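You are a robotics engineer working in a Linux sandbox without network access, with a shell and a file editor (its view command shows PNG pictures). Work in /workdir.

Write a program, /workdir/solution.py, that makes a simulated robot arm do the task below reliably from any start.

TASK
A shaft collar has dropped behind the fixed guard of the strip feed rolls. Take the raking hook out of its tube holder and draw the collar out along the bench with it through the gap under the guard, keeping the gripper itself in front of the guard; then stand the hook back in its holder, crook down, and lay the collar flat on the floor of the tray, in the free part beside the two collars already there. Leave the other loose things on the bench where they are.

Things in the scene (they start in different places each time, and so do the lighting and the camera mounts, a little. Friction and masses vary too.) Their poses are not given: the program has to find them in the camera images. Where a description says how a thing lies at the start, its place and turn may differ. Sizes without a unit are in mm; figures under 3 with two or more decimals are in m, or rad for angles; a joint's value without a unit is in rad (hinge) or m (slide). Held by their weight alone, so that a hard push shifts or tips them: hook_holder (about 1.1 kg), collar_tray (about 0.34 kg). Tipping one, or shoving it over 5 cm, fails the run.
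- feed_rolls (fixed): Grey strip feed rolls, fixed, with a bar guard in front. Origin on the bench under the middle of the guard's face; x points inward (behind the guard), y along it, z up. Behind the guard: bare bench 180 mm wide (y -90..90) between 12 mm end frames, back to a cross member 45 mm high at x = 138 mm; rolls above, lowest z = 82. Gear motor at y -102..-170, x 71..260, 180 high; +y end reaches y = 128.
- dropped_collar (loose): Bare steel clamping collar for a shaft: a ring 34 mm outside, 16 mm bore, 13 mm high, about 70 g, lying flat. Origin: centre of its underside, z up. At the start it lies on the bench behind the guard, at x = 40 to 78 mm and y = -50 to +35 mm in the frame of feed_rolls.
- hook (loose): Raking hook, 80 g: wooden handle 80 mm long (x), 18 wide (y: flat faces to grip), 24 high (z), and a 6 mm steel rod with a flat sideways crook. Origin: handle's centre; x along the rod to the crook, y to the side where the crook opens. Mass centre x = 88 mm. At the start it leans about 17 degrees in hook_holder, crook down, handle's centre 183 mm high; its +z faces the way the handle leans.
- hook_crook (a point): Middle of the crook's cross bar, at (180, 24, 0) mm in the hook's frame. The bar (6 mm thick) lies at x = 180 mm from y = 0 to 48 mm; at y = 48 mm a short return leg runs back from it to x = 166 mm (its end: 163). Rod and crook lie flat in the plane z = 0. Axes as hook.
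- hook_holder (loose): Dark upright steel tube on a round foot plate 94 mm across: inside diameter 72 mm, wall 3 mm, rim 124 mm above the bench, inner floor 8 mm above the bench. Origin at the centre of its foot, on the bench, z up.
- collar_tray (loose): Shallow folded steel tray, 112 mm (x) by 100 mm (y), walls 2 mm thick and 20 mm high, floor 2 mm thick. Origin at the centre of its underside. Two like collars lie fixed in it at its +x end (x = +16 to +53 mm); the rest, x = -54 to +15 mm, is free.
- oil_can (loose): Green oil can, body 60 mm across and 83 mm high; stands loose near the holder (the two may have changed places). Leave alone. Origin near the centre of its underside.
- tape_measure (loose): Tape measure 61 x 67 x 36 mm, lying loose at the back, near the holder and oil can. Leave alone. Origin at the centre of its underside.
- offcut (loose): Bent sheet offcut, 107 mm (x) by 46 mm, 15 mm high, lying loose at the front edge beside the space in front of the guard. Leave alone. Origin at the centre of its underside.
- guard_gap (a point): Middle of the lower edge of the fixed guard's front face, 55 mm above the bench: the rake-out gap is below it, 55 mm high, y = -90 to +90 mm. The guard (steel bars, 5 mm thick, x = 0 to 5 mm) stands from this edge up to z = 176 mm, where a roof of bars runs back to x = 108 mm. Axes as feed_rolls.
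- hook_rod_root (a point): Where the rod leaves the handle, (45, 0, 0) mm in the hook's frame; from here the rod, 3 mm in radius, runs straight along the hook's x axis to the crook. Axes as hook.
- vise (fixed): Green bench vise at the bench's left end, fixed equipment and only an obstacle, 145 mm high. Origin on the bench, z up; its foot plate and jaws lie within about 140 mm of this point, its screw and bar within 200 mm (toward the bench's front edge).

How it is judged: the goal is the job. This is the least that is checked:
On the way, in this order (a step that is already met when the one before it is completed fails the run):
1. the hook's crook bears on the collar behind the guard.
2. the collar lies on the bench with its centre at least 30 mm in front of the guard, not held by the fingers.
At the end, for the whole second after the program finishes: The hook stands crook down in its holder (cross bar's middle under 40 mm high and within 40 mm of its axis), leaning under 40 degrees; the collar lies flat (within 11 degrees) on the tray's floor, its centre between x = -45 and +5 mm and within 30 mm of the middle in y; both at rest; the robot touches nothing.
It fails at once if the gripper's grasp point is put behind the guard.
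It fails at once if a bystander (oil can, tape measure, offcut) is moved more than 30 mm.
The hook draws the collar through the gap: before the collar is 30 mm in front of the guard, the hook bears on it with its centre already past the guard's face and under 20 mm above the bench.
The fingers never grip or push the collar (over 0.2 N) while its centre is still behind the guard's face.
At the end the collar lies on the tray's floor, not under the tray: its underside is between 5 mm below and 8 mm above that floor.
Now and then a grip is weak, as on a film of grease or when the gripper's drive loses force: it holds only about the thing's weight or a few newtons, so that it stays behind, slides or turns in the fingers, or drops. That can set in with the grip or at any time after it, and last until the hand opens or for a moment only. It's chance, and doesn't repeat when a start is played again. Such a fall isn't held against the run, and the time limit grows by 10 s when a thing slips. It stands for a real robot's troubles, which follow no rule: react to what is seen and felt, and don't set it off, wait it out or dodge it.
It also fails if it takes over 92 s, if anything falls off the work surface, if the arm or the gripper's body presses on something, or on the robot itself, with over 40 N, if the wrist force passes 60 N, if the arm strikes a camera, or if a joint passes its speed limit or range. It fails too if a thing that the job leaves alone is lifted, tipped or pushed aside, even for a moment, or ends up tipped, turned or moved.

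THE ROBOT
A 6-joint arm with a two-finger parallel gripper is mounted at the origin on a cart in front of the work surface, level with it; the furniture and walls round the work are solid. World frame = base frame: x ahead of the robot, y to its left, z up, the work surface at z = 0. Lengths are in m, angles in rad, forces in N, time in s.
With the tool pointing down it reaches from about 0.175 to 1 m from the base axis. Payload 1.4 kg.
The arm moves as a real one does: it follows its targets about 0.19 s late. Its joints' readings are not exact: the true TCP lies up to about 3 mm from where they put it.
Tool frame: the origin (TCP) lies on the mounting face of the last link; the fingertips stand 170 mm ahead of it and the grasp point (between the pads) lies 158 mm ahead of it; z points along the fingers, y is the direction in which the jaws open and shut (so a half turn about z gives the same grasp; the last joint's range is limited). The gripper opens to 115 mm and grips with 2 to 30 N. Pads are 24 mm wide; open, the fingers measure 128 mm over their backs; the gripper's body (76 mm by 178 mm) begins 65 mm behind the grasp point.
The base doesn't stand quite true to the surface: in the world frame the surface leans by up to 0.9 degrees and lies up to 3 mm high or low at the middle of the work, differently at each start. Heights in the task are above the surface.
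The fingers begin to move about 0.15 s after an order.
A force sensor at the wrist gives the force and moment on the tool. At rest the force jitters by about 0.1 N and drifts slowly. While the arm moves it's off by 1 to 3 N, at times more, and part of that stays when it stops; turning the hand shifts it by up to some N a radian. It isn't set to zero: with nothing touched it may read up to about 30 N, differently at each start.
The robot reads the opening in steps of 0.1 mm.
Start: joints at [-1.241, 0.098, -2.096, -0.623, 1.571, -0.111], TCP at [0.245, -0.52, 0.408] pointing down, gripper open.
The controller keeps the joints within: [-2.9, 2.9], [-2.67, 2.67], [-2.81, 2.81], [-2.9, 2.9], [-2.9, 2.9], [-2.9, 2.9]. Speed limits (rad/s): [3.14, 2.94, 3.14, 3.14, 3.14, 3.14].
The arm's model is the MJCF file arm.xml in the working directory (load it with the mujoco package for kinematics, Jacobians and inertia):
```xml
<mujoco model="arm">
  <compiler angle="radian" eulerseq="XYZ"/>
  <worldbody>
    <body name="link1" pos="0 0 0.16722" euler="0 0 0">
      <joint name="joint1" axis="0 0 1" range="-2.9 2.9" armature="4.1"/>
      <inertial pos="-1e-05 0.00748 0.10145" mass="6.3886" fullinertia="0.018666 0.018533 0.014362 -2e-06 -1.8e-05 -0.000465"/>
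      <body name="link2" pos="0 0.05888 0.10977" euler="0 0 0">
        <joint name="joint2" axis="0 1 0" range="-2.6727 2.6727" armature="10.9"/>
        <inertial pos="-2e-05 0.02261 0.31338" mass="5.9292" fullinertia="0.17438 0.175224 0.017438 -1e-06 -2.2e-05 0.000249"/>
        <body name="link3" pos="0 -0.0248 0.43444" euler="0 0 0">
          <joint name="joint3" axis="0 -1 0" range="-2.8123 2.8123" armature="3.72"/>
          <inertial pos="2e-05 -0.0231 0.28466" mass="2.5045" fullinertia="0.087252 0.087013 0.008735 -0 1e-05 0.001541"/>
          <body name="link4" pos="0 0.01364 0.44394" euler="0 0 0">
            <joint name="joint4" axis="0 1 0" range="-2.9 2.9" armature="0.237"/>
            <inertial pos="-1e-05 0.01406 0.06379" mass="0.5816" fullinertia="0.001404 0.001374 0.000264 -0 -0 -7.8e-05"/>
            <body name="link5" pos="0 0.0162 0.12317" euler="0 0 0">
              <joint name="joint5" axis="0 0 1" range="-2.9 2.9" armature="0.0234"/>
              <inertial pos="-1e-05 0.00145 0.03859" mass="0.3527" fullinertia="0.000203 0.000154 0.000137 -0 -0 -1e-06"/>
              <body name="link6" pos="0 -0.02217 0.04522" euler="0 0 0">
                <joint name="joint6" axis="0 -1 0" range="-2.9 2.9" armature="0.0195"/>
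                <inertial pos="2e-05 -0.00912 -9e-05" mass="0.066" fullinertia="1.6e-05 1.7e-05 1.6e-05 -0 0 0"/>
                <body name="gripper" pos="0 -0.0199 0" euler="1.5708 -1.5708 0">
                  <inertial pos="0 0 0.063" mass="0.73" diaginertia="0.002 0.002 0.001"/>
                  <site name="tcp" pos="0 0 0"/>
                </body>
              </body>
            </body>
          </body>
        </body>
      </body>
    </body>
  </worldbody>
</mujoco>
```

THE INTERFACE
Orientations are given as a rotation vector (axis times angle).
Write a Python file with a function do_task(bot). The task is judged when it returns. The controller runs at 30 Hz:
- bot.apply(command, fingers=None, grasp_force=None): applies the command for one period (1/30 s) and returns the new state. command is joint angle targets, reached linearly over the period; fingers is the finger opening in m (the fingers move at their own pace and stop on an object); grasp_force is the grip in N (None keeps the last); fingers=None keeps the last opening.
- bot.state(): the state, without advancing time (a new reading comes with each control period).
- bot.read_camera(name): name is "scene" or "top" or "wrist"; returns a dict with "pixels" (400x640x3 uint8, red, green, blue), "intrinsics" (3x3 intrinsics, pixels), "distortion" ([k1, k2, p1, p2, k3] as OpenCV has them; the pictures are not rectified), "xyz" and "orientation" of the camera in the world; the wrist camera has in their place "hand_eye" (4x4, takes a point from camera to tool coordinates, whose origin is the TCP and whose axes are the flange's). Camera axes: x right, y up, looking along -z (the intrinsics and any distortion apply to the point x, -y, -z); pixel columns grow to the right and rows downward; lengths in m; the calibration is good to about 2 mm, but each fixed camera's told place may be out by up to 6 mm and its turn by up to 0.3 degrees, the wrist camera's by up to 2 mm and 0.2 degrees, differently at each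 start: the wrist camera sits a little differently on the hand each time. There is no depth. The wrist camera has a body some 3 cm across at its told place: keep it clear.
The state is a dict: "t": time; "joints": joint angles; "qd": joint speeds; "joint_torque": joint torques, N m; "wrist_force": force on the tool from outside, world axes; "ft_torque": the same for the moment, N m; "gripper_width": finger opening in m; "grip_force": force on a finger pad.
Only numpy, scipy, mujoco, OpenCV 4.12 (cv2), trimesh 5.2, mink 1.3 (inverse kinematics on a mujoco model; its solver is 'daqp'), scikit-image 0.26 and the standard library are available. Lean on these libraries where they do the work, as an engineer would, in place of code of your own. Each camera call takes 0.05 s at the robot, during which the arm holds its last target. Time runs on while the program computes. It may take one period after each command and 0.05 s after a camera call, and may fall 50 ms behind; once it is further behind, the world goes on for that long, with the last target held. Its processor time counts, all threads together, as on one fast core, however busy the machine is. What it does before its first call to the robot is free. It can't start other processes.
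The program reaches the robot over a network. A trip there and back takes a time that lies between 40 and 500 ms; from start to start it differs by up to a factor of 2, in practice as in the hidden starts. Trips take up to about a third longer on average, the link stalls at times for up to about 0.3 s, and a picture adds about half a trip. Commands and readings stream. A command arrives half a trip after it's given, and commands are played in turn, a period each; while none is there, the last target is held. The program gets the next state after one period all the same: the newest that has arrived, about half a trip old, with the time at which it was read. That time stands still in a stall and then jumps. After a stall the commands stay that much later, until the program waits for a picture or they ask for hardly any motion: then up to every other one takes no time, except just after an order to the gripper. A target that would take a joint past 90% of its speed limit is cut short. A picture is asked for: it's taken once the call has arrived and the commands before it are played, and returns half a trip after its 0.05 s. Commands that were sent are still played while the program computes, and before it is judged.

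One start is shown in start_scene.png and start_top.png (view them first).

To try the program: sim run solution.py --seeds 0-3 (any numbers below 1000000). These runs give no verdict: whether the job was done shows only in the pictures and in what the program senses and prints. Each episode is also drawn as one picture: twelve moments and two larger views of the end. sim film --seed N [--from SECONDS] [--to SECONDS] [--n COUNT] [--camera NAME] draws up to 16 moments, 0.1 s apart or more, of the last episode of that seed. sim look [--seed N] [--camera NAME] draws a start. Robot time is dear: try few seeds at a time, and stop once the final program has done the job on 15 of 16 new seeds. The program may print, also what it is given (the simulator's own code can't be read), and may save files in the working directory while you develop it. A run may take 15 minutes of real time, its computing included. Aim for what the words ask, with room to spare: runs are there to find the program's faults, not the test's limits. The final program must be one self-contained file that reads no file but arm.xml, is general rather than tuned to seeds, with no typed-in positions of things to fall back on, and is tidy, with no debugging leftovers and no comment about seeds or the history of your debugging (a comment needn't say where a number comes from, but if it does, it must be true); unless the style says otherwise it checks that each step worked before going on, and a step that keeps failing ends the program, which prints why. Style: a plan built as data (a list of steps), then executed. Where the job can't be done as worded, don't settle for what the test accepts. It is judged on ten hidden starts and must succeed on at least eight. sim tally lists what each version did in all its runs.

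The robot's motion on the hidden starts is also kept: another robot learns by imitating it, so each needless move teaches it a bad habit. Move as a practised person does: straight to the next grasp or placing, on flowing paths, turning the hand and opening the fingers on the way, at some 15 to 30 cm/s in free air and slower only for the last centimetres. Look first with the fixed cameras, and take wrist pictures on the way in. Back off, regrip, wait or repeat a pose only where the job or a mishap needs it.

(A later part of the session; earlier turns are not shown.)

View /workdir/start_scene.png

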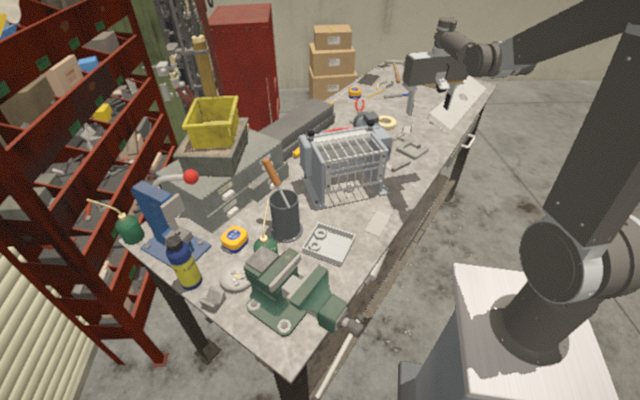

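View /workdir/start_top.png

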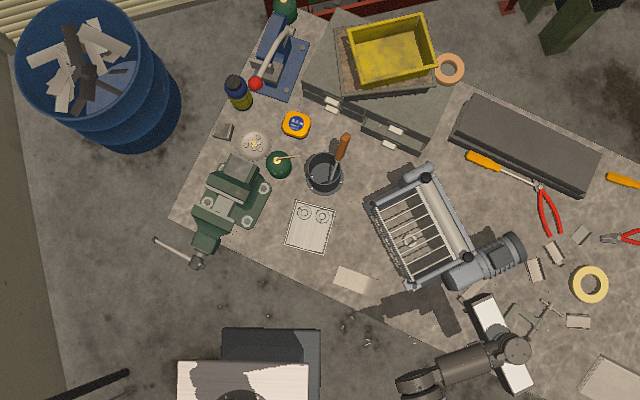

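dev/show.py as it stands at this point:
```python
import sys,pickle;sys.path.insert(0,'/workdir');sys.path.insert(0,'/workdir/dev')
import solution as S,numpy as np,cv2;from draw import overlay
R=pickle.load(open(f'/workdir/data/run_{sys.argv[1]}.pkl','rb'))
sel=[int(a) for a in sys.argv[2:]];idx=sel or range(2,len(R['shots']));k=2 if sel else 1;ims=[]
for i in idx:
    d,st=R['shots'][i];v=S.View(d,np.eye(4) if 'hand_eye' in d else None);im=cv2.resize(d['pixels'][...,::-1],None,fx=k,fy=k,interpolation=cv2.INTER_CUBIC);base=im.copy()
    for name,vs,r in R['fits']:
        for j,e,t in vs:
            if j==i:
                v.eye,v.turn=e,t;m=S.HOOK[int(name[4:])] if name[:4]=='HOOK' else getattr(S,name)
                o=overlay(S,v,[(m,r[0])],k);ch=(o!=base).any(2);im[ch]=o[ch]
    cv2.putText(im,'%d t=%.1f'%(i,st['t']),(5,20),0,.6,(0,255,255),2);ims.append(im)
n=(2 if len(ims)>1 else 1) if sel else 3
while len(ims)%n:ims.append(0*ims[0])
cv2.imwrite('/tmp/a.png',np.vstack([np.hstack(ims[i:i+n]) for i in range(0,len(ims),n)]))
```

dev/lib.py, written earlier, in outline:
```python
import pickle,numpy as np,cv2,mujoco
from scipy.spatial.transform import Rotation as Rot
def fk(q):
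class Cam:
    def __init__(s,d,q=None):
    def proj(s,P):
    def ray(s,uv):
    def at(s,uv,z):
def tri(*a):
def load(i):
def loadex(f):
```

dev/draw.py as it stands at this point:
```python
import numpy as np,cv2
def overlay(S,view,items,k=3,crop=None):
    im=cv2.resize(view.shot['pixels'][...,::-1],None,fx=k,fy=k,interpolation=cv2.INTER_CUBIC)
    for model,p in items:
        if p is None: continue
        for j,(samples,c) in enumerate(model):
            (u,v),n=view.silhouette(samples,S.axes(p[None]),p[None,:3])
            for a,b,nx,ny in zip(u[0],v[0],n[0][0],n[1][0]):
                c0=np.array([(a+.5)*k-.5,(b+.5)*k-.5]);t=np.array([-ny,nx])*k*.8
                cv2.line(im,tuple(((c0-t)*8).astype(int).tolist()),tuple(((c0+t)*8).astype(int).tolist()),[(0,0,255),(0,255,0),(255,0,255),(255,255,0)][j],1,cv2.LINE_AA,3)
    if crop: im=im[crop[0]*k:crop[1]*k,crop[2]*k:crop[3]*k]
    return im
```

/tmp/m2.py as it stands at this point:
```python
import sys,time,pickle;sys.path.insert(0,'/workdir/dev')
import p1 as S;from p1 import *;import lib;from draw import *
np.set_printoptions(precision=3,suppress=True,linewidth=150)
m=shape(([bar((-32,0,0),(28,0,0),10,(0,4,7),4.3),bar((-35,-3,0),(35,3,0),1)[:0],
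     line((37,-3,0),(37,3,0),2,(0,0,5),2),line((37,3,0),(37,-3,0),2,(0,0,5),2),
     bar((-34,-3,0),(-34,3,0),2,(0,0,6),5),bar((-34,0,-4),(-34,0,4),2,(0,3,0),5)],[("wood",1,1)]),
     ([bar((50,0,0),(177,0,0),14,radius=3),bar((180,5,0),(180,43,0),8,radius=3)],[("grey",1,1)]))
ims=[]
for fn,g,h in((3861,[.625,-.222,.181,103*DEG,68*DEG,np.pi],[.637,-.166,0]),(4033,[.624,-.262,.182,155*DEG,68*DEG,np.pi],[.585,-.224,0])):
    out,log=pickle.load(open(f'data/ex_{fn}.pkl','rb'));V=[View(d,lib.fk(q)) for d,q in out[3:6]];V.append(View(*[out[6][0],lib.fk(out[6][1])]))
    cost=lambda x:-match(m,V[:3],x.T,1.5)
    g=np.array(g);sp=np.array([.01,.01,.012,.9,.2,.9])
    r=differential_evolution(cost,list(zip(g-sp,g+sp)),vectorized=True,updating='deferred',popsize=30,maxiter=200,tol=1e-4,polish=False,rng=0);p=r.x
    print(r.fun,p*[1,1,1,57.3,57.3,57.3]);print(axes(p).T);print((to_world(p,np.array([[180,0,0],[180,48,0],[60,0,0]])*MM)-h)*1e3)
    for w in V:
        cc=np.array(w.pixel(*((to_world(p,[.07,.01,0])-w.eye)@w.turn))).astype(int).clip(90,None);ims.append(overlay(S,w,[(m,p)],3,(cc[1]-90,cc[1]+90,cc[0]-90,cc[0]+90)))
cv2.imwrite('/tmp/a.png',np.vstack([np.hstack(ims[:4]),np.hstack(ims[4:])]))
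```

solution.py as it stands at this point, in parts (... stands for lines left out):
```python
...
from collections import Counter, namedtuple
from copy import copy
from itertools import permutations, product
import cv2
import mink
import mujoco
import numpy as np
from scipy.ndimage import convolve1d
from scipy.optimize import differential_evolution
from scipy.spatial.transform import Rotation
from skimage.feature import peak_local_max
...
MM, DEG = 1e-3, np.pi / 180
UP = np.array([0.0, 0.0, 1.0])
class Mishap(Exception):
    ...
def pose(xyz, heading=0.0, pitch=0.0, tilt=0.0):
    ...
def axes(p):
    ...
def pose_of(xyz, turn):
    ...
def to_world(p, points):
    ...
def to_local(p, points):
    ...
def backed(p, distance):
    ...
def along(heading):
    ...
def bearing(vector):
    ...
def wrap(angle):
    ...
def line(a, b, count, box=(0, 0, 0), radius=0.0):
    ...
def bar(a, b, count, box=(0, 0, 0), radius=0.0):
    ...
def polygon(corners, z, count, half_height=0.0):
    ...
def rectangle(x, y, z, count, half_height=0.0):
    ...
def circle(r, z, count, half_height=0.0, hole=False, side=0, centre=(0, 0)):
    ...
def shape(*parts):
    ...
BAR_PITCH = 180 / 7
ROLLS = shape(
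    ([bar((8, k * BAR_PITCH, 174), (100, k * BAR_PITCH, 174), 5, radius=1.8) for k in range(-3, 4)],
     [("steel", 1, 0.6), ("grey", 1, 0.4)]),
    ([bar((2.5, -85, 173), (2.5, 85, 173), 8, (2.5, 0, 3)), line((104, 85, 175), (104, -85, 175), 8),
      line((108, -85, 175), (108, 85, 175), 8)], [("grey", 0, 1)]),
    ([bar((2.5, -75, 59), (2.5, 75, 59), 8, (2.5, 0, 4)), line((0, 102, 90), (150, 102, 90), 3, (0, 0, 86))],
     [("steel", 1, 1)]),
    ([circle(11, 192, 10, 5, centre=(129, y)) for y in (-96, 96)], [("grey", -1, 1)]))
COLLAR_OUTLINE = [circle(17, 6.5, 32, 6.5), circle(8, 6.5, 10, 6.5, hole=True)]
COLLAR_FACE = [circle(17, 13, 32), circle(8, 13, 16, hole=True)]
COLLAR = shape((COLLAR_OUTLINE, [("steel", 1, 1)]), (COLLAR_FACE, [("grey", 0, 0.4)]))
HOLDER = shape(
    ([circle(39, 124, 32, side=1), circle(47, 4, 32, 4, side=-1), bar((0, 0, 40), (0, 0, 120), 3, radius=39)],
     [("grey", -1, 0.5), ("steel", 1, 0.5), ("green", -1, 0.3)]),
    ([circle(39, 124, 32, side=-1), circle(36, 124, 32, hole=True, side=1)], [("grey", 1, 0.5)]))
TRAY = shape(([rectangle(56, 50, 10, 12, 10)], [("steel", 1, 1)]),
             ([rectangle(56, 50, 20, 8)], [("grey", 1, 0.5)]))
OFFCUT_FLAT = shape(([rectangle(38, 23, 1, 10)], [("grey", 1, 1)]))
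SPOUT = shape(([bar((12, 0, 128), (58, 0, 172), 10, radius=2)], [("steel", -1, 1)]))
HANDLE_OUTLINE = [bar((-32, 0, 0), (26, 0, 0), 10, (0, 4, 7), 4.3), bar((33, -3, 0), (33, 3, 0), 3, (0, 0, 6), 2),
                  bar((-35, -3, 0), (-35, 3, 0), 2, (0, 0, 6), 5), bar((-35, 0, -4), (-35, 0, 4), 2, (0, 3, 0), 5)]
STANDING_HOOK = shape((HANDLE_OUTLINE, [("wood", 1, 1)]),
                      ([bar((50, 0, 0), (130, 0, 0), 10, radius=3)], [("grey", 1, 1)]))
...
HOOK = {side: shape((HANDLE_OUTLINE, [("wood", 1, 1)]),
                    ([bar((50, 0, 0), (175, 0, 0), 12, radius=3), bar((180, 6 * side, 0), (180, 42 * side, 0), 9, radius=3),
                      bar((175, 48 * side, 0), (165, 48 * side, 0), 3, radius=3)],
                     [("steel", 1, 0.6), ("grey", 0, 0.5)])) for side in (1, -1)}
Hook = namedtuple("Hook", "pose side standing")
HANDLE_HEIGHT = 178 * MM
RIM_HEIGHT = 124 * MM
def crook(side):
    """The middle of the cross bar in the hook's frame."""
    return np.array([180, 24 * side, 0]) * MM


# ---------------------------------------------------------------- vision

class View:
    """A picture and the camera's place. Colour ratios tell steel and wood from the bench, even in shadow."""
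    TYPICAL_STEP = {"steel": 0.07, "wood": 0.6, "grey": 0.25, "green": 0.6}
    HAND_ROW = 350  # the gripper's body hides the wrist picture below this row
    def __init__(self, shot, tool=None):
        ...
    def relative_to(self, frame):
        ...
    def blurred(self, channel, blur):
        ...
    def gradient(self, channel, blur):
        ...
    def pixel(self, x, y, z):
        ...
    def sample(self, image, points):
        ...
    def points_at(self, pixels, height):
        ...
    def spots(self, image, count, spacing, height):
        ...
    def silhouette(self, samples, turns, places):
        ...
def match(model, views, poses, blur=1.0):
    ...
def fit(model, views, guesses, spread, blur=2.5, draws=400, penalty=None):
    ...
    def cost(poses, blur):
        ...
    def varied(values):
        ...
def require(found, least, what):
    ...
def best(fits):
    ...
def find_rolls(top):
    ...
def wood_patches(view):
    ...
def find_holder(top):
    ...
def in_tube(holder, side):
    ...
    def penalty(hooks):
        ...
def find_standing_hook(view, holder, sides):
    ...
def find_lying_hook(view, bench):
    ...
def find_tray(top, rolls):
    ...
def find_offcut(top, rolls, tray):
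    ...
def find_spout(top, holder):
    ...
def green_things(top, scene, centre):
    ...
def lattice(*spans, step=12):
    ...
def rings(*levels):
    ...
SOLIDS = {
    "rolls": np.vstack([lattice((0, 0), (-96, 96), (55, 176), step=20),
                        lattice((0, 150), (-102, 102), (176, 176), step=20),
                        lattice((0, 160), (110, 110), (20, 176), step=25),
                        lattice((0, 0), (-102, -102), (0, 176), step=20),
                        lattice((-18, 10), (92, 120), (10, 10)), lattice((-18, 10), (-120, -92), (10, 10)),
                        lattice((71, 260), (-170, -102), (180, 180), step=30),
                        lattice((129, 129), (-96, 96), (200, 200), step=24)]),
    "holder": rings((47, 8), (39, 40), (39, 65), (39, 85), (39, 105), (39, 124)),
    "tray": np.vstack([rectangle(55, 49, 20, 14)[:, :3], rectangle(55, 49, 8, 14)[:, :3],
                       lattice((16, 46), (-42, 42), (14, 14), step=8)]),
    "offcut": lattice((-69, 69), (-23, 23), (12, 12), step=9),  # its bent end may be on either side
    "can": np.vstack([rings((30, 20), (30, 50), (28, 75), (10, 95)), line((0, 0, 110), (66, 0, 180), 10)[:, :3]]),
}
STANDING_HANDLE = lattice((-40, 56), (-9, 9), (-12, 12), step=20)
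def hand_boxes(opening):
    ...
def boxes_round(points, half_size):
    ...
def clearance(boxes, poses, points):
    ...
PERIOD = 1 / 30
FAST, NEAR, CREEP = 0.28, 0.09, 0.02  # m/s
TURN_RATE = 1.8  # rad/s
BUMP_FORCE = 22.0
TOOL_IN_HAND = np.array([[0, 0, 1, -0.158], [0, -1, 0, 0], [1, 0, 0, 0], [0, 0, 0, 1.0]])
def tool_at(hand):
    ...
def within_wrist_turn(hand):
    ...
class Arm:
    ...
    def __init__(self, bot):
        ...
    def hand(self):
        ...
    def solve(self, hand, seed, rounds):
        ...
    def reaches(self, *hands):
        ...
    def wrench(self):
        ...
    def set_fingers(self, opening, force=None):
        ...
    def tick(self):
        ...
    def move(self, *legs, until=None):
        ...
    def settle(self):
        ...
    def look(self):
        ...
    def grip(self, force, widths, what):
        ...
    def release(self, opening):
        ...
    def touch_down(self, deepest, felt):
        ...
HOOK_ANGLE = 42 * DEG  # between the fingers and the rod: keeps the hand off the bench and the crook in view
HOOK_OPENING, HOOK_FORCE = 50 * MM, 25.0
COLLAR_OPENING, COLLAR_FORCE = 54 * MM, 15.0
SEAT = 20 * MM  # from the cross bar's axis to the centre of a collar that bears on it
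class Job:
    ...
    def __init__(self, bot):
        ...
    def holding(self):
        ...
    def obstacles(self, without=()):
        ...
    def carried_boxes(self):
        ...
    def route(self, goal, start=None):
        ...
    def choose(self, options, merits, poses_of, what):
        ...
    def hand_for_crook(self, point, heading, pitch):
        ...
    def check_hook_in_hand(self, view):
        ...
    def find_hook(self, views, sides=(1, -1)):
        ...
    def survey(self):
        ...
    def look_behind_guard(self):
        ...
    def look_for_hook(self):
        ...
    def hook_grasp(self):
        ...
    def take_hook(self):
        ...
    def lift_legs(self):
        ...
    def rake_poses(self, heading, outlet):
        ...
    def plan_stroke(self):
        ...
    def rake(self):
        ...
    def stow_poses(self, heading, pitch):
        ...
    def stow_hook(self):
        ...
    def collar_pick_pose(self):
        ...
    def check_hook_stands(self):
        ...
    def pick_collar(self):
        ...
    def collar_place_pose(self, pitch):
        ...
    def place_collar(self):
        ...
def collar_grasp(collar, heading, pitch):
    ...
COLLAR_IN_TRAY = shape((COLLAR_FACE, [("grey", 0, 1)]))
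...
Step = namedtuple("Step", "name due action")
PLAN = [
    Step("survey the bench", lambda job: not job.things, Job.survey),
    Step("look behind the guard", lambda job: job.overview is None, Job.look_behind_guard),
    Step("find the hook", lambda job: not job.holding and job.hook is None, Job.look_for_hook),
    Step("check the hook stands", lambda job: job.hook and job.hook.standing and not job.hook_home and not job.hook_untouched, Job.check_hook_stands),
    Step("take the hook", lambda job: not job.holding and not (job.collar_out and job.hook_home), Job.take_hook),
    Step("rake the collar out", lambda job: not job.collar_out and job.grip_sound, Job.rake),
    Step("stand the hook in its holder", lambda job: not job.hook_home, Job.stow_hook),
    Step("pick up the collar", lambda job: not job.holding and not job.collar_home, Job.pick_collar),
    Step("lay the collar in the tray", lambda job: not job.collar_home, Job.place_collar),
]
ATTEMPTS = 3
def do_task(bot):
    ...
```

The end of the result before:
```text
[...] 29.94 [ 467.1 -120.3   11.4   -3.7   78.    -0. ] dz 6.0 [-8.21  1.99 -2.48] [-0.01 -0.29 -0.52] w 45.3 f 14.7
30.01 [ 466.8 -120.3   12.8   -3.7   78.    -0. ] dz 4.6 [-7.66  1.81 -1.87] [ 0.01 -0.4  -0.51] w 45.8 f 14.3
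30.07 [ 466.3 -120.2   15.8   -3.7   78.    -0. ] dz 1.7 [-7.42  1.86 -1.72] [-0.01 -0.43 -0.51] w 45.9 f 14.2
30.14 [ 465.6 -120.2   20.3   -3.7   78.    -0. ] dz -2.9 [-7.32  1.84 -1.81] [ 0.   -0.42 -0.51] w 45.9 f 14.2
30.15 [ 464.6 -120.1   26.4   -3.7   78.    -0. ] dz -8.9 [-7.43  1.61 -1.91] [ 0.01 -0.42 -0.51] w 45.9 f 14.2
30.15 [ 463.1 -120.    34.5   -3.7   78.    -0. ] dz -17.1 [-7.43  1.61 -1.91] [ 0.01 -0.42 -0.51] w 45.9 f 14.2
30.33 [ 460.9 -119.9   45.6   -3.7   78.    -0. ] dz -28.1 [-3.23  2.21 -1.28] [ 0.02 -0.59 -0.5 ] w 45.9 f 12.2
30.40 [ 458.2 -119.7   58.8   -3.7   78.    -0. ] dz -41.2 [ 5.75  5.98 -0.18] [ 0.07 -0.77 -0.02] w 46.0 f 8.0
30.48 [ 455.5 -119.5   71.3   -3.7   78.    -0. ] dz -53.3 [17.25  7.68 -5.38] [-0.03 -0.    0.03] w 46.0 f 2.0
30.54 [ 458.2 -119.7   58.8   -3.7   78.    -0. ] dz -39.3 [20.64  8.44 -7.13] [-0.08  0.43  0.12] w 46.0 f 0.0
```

```bash
cd /workdir; python dev/show.py 3861_1947 4 5; python - <<'E'
import cv2,pickle,numpy as np
a=cv2.imread('/tmp/a.png');ims=[a[80:720,620:860]]
R=pickle.load(open('/workdir/data/run_3861_1947.pkl','rb'));R2=pickle.load(open('/workdir/data/run_4033_1923.pkl','rb'))
ims=[cv2.resize(r['shots'][i][0]['pixels'][40:360,310:430,::-1],None,fx=4,fy=4,interpolation=cv2.INTER_CUBIC) for r,i in((R,5),(R,6),(R2,5))]+[cv2.resize(a[80:720,1900:2140],None,fx=2,fy=2)]
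cv2.imwrite('/tmp/a.png',np.hstack(ims))
E
```

View /tmp/a.png

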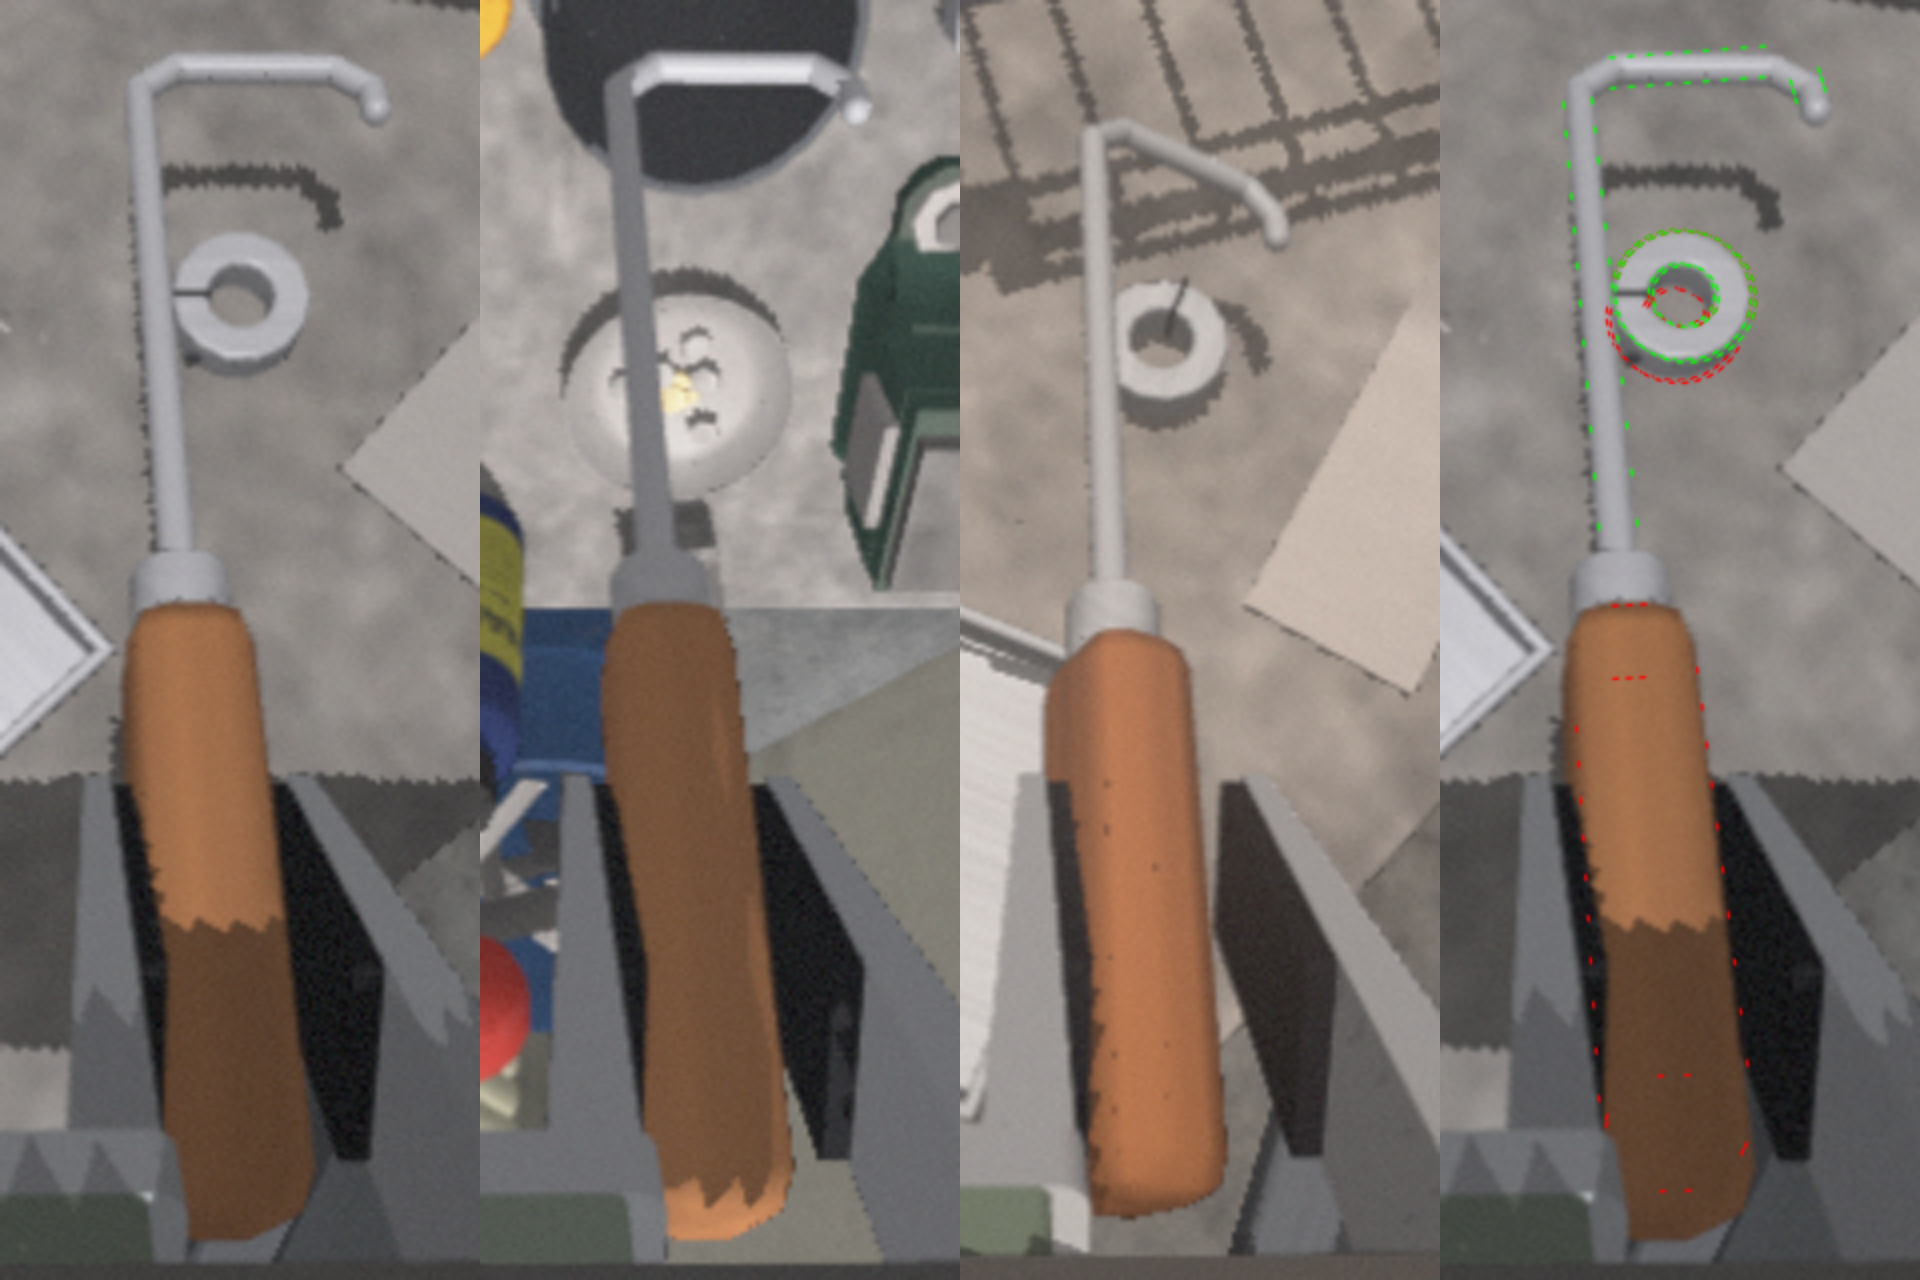

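```bash
cd /workdir; cat > /tmp/m2.py <<'E'
import sys,time,pickle;sys.path.insert(0,'/workdir/dev');sys.path.insert(0,'/workdir')
import solution as S;from solution import *;import lib;from draw import *
from scipy.optimize import minimize
np.set_printoptions(precision=2,suppress=True,linewidth=150)
def hand(q):
    T=lib.fk(q)@np.linalg.inv(S.TOOL_IN_HAND);return S.pose_of(T[:3,3],T[:3,:3])
def mk(s,side=-1):
    a,b,r,xf,rb,rf,c=s
    P=[(50,0),(180-c,0),(180,c),(180,48-c),(180-c,48),(165,48)]
    return shape(([bar((-32,0,0),(24,0,0),10,(0,a-r,b-r),r),bar((xf-2,-3,0),(xf-2,3,0),3,(0,0,6),2),
     bar((-40+rb,-3,0),(-40+rb,3,0),3,(0,0,b-rb),rb)],[("wood",1,1)]),
     ([bar((p[0],p[1]*side,0),(q[0],q[1]*side,0),n,radius=3) for p,q,n in zip(P,P[1:],(12,2,6,2,3))]+[bar((39,0,0),(44,0,0),2,radius=rf)],[("steel",1,1)]))
V=[]
for f in('3861_1947','4033_1923'):
    R=pickle.load(open(f'data/run_{f}.pkl','rb'));V.append([View(R['shots'][i][0],TOOL_IN_HAND).relative_to(pose((0,0,0),0,-42*DEG)) for i in(4,5)])
k=np.array([MM]*3+[DEG]*3)
s0=np.array([8.3,11.3,4.3,35,5,6,8.]);P=[]
for v in V:
    for w in v:
        for it in range(1):
            r=differential_evolution(lambda x:-match(mk(s0),[w],x.T*k,1.5),[(-10,10),(-4,4),(-10,10),(-3,3),(-8,8),(-35,35)],vectorized=True,updating='deferred',popsize=20,maxiter=300,tol=1e-4,polish=False,rng=0);print(r.x,r.fun);P.append(r.x)
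VV=V[0]+V[1]
def c(x):
    m=mk(x[:7]);return -sum(match(m,[VV[i]],x[7+6*i:13+6*i]*k,1.2)[0] for i in range(4))
x=np.r_[s0,np.ravel(P)]
r=minimize(c,x,method='Powell',options=dict(maxiter=6));x=r.x;print(r.fun,x[:7],'\n',x[7:].reshape(4,6))
cv2.imwrite('/tmp/a.png',np.hstack([overlay(S,VV[i],[(mk(x[:7]),x[7+6*i:13+6*i]*k)],4,(40,360,310,430)) for i in range(4)]))
E
OMP_NUM_THREADS=1 python /tmp/m2.py
```

View /tmp/a.png

```text
[ 8.95 -2.07 -7.25  0.7   0.12 -1.65] -0.48635974526405334
[ 7.8  -1.73 -5.42  0.76 -0.04 -3.12] -0.4769218862056732
[ 7.17  4.   -9.99 -1.25 -0.27 26.91] -0.48397064208984375
[ 6.7   4.   -9.99 -1.85  1.79 24.91] -0.455794095993042
-1.9581132 [ 7.79 11.3   4.31 34.03  4.98  7.49  8.  ] 
 [[ 8.96 -2.04 -7.24  0.7   0.12 -1.64]
 [ 7.8  -1.72 -5.42  0.76 -0.06 -2.73]
 [ 7.08  4.   -9.99 -1.25 -0.27 26.9 ]
 [ 6.75  4.08 -9.99 -1.85  1.79 24.9 ]]
```

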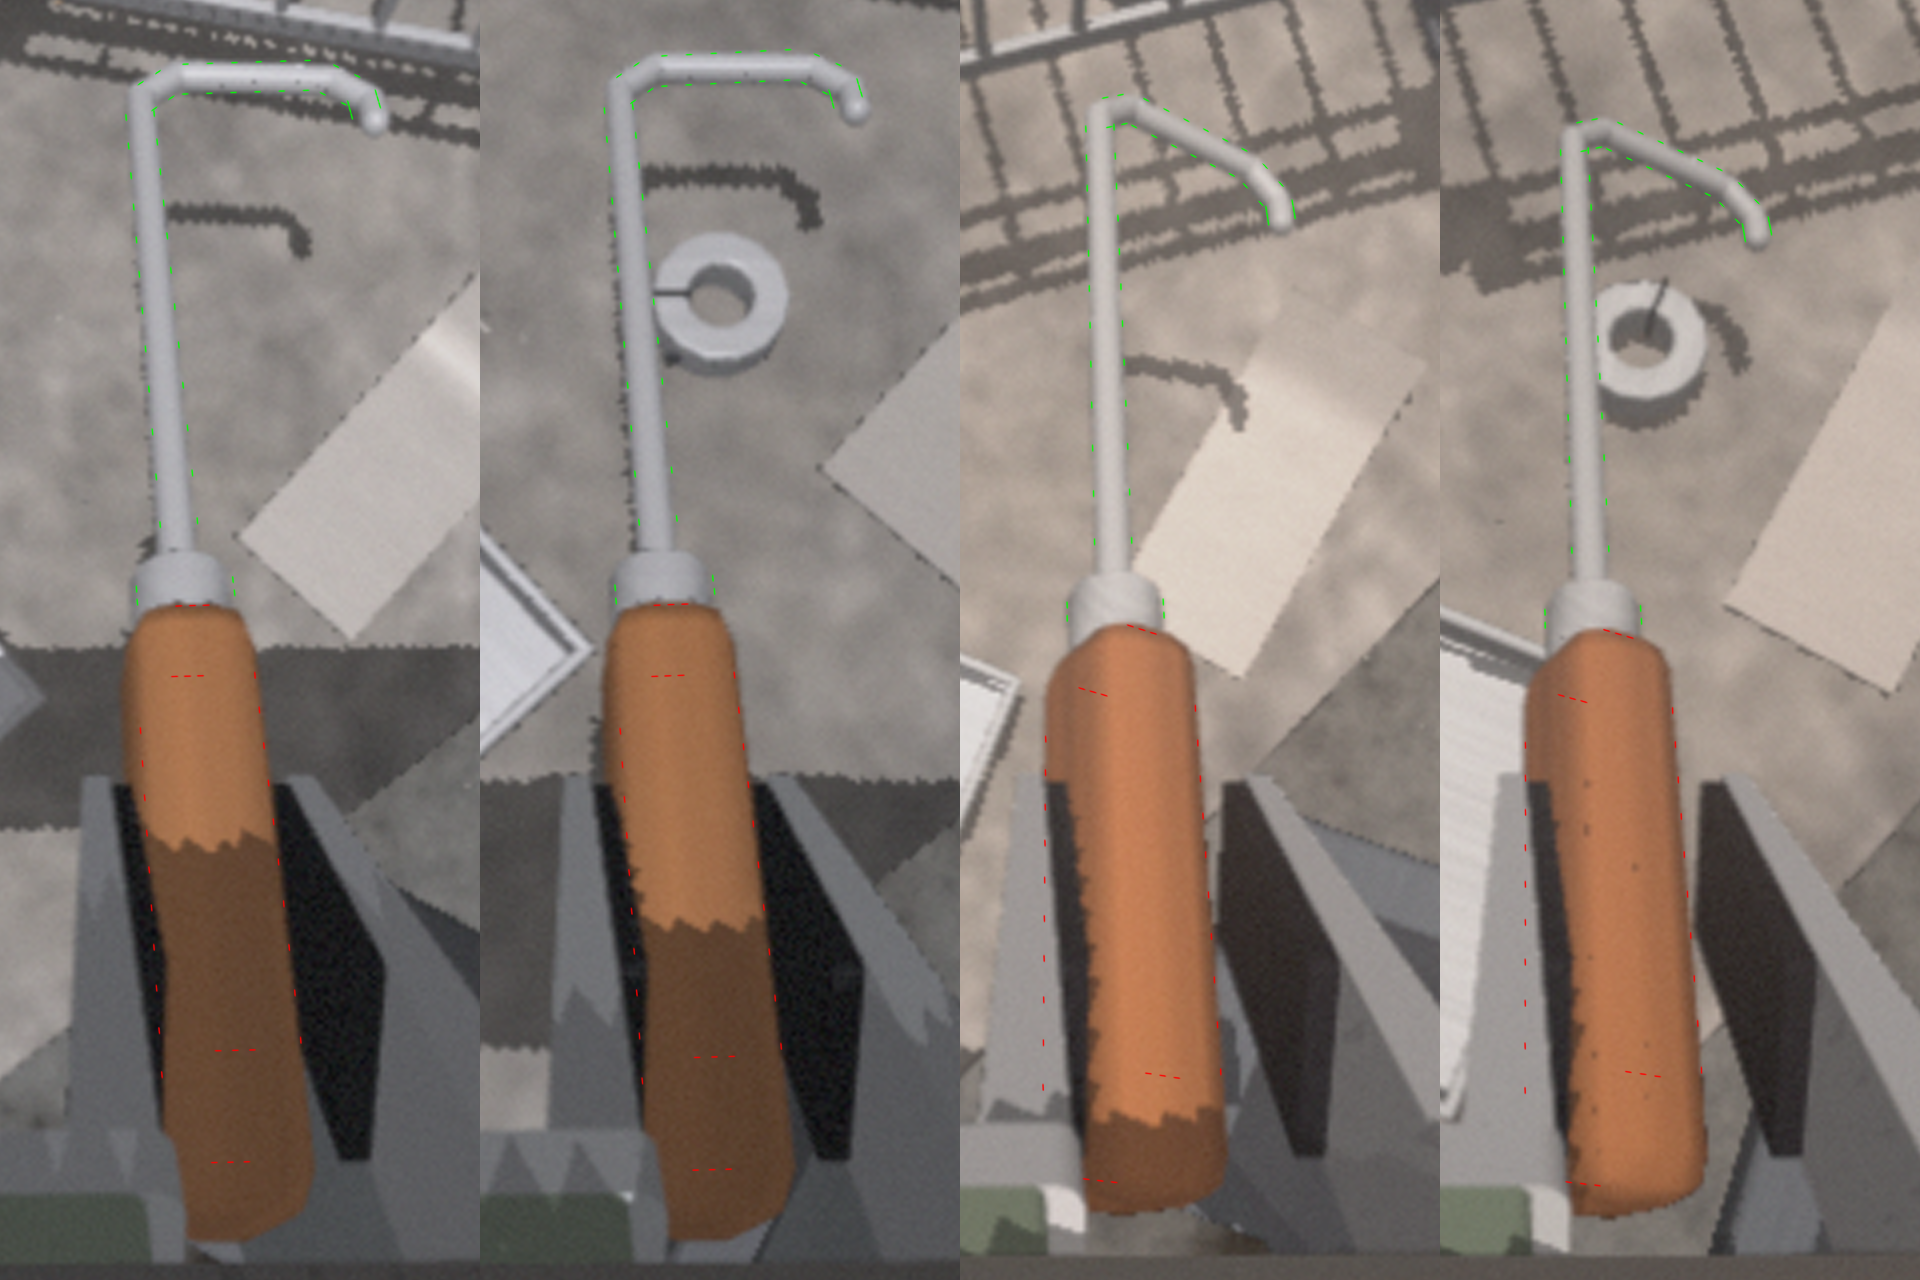

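```bash
cd /workdir; sed -i 's/HAND_ROW = 350/HAND_ROW = 400/' solution.py; python - <<'E'
s=open('/tmp/m2.py').read()
s=s.replace("bar((-32,0,0),(24,0,0),10,(0,a-r,b-r),r),bar((xf-2,-3,0),(xf-2,3,0),3,(0,0,6),2),\n     bar((-40+rb,-3,0),(-40+rb,3,0),3,(0,0,b-rb),rb)]",
"line((-32,0,0),(16,0,0),5,(0,a-r,b-r),r),bar((17,0,0),(27,0,0),2,(0,a-r,b-r),r),line((xf-2,-3,0),(xf-2,3,0),3,(0,0,6),2),\n     line((-40+rb,3,0),(-40+rb,-3,0),4,(0,0,b-rb),rb)]")
s=s.replace("[8.3,11.3,4.3,35,5,6,8.]","[8.8,11.8,5,34,5,6.5,8.]").replace("(12,2,6,2,3)","(8,2,5,2,4)").replace("[(-10,10),(-4,4),(-10,10)","[(-12,12),(-4,4),(-12,12)")
open('/tmp/m2.py','w').write(s)
E
OMP_NUM_THREADS=1 python /tmp/m2.py
```

View /tmp/a.png

```text
[-1.24  1.85  9.01 -0.48  2.92  1.18] -0.577629566192627
[-1.25  1.77  9.03 -0.15  2.6  -0.89] -0.5783035755157471
[  9.04   4.   -11.99  -1.25  -0.43  26.46] -0.5665951371192932
[  3.13   4.    -3.98   0.37   3.85 -19.38] -0.3754889667034149
-2.1317496 [ 8.21 11.8   5.06 33.57  4.85  6.94  8.  ] 
 [[ -1.23   1.6    9.01  -0.41   2.91   1.3 ]
 [ -1.23   1.57   9.02  -0.09   2.59  -0.73]
 [  9.18   4.   -11.99  -1.25  -0.43  26.54]
 [  3.14   4.    -3.98   0.37   3.85 -19.38]]
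```

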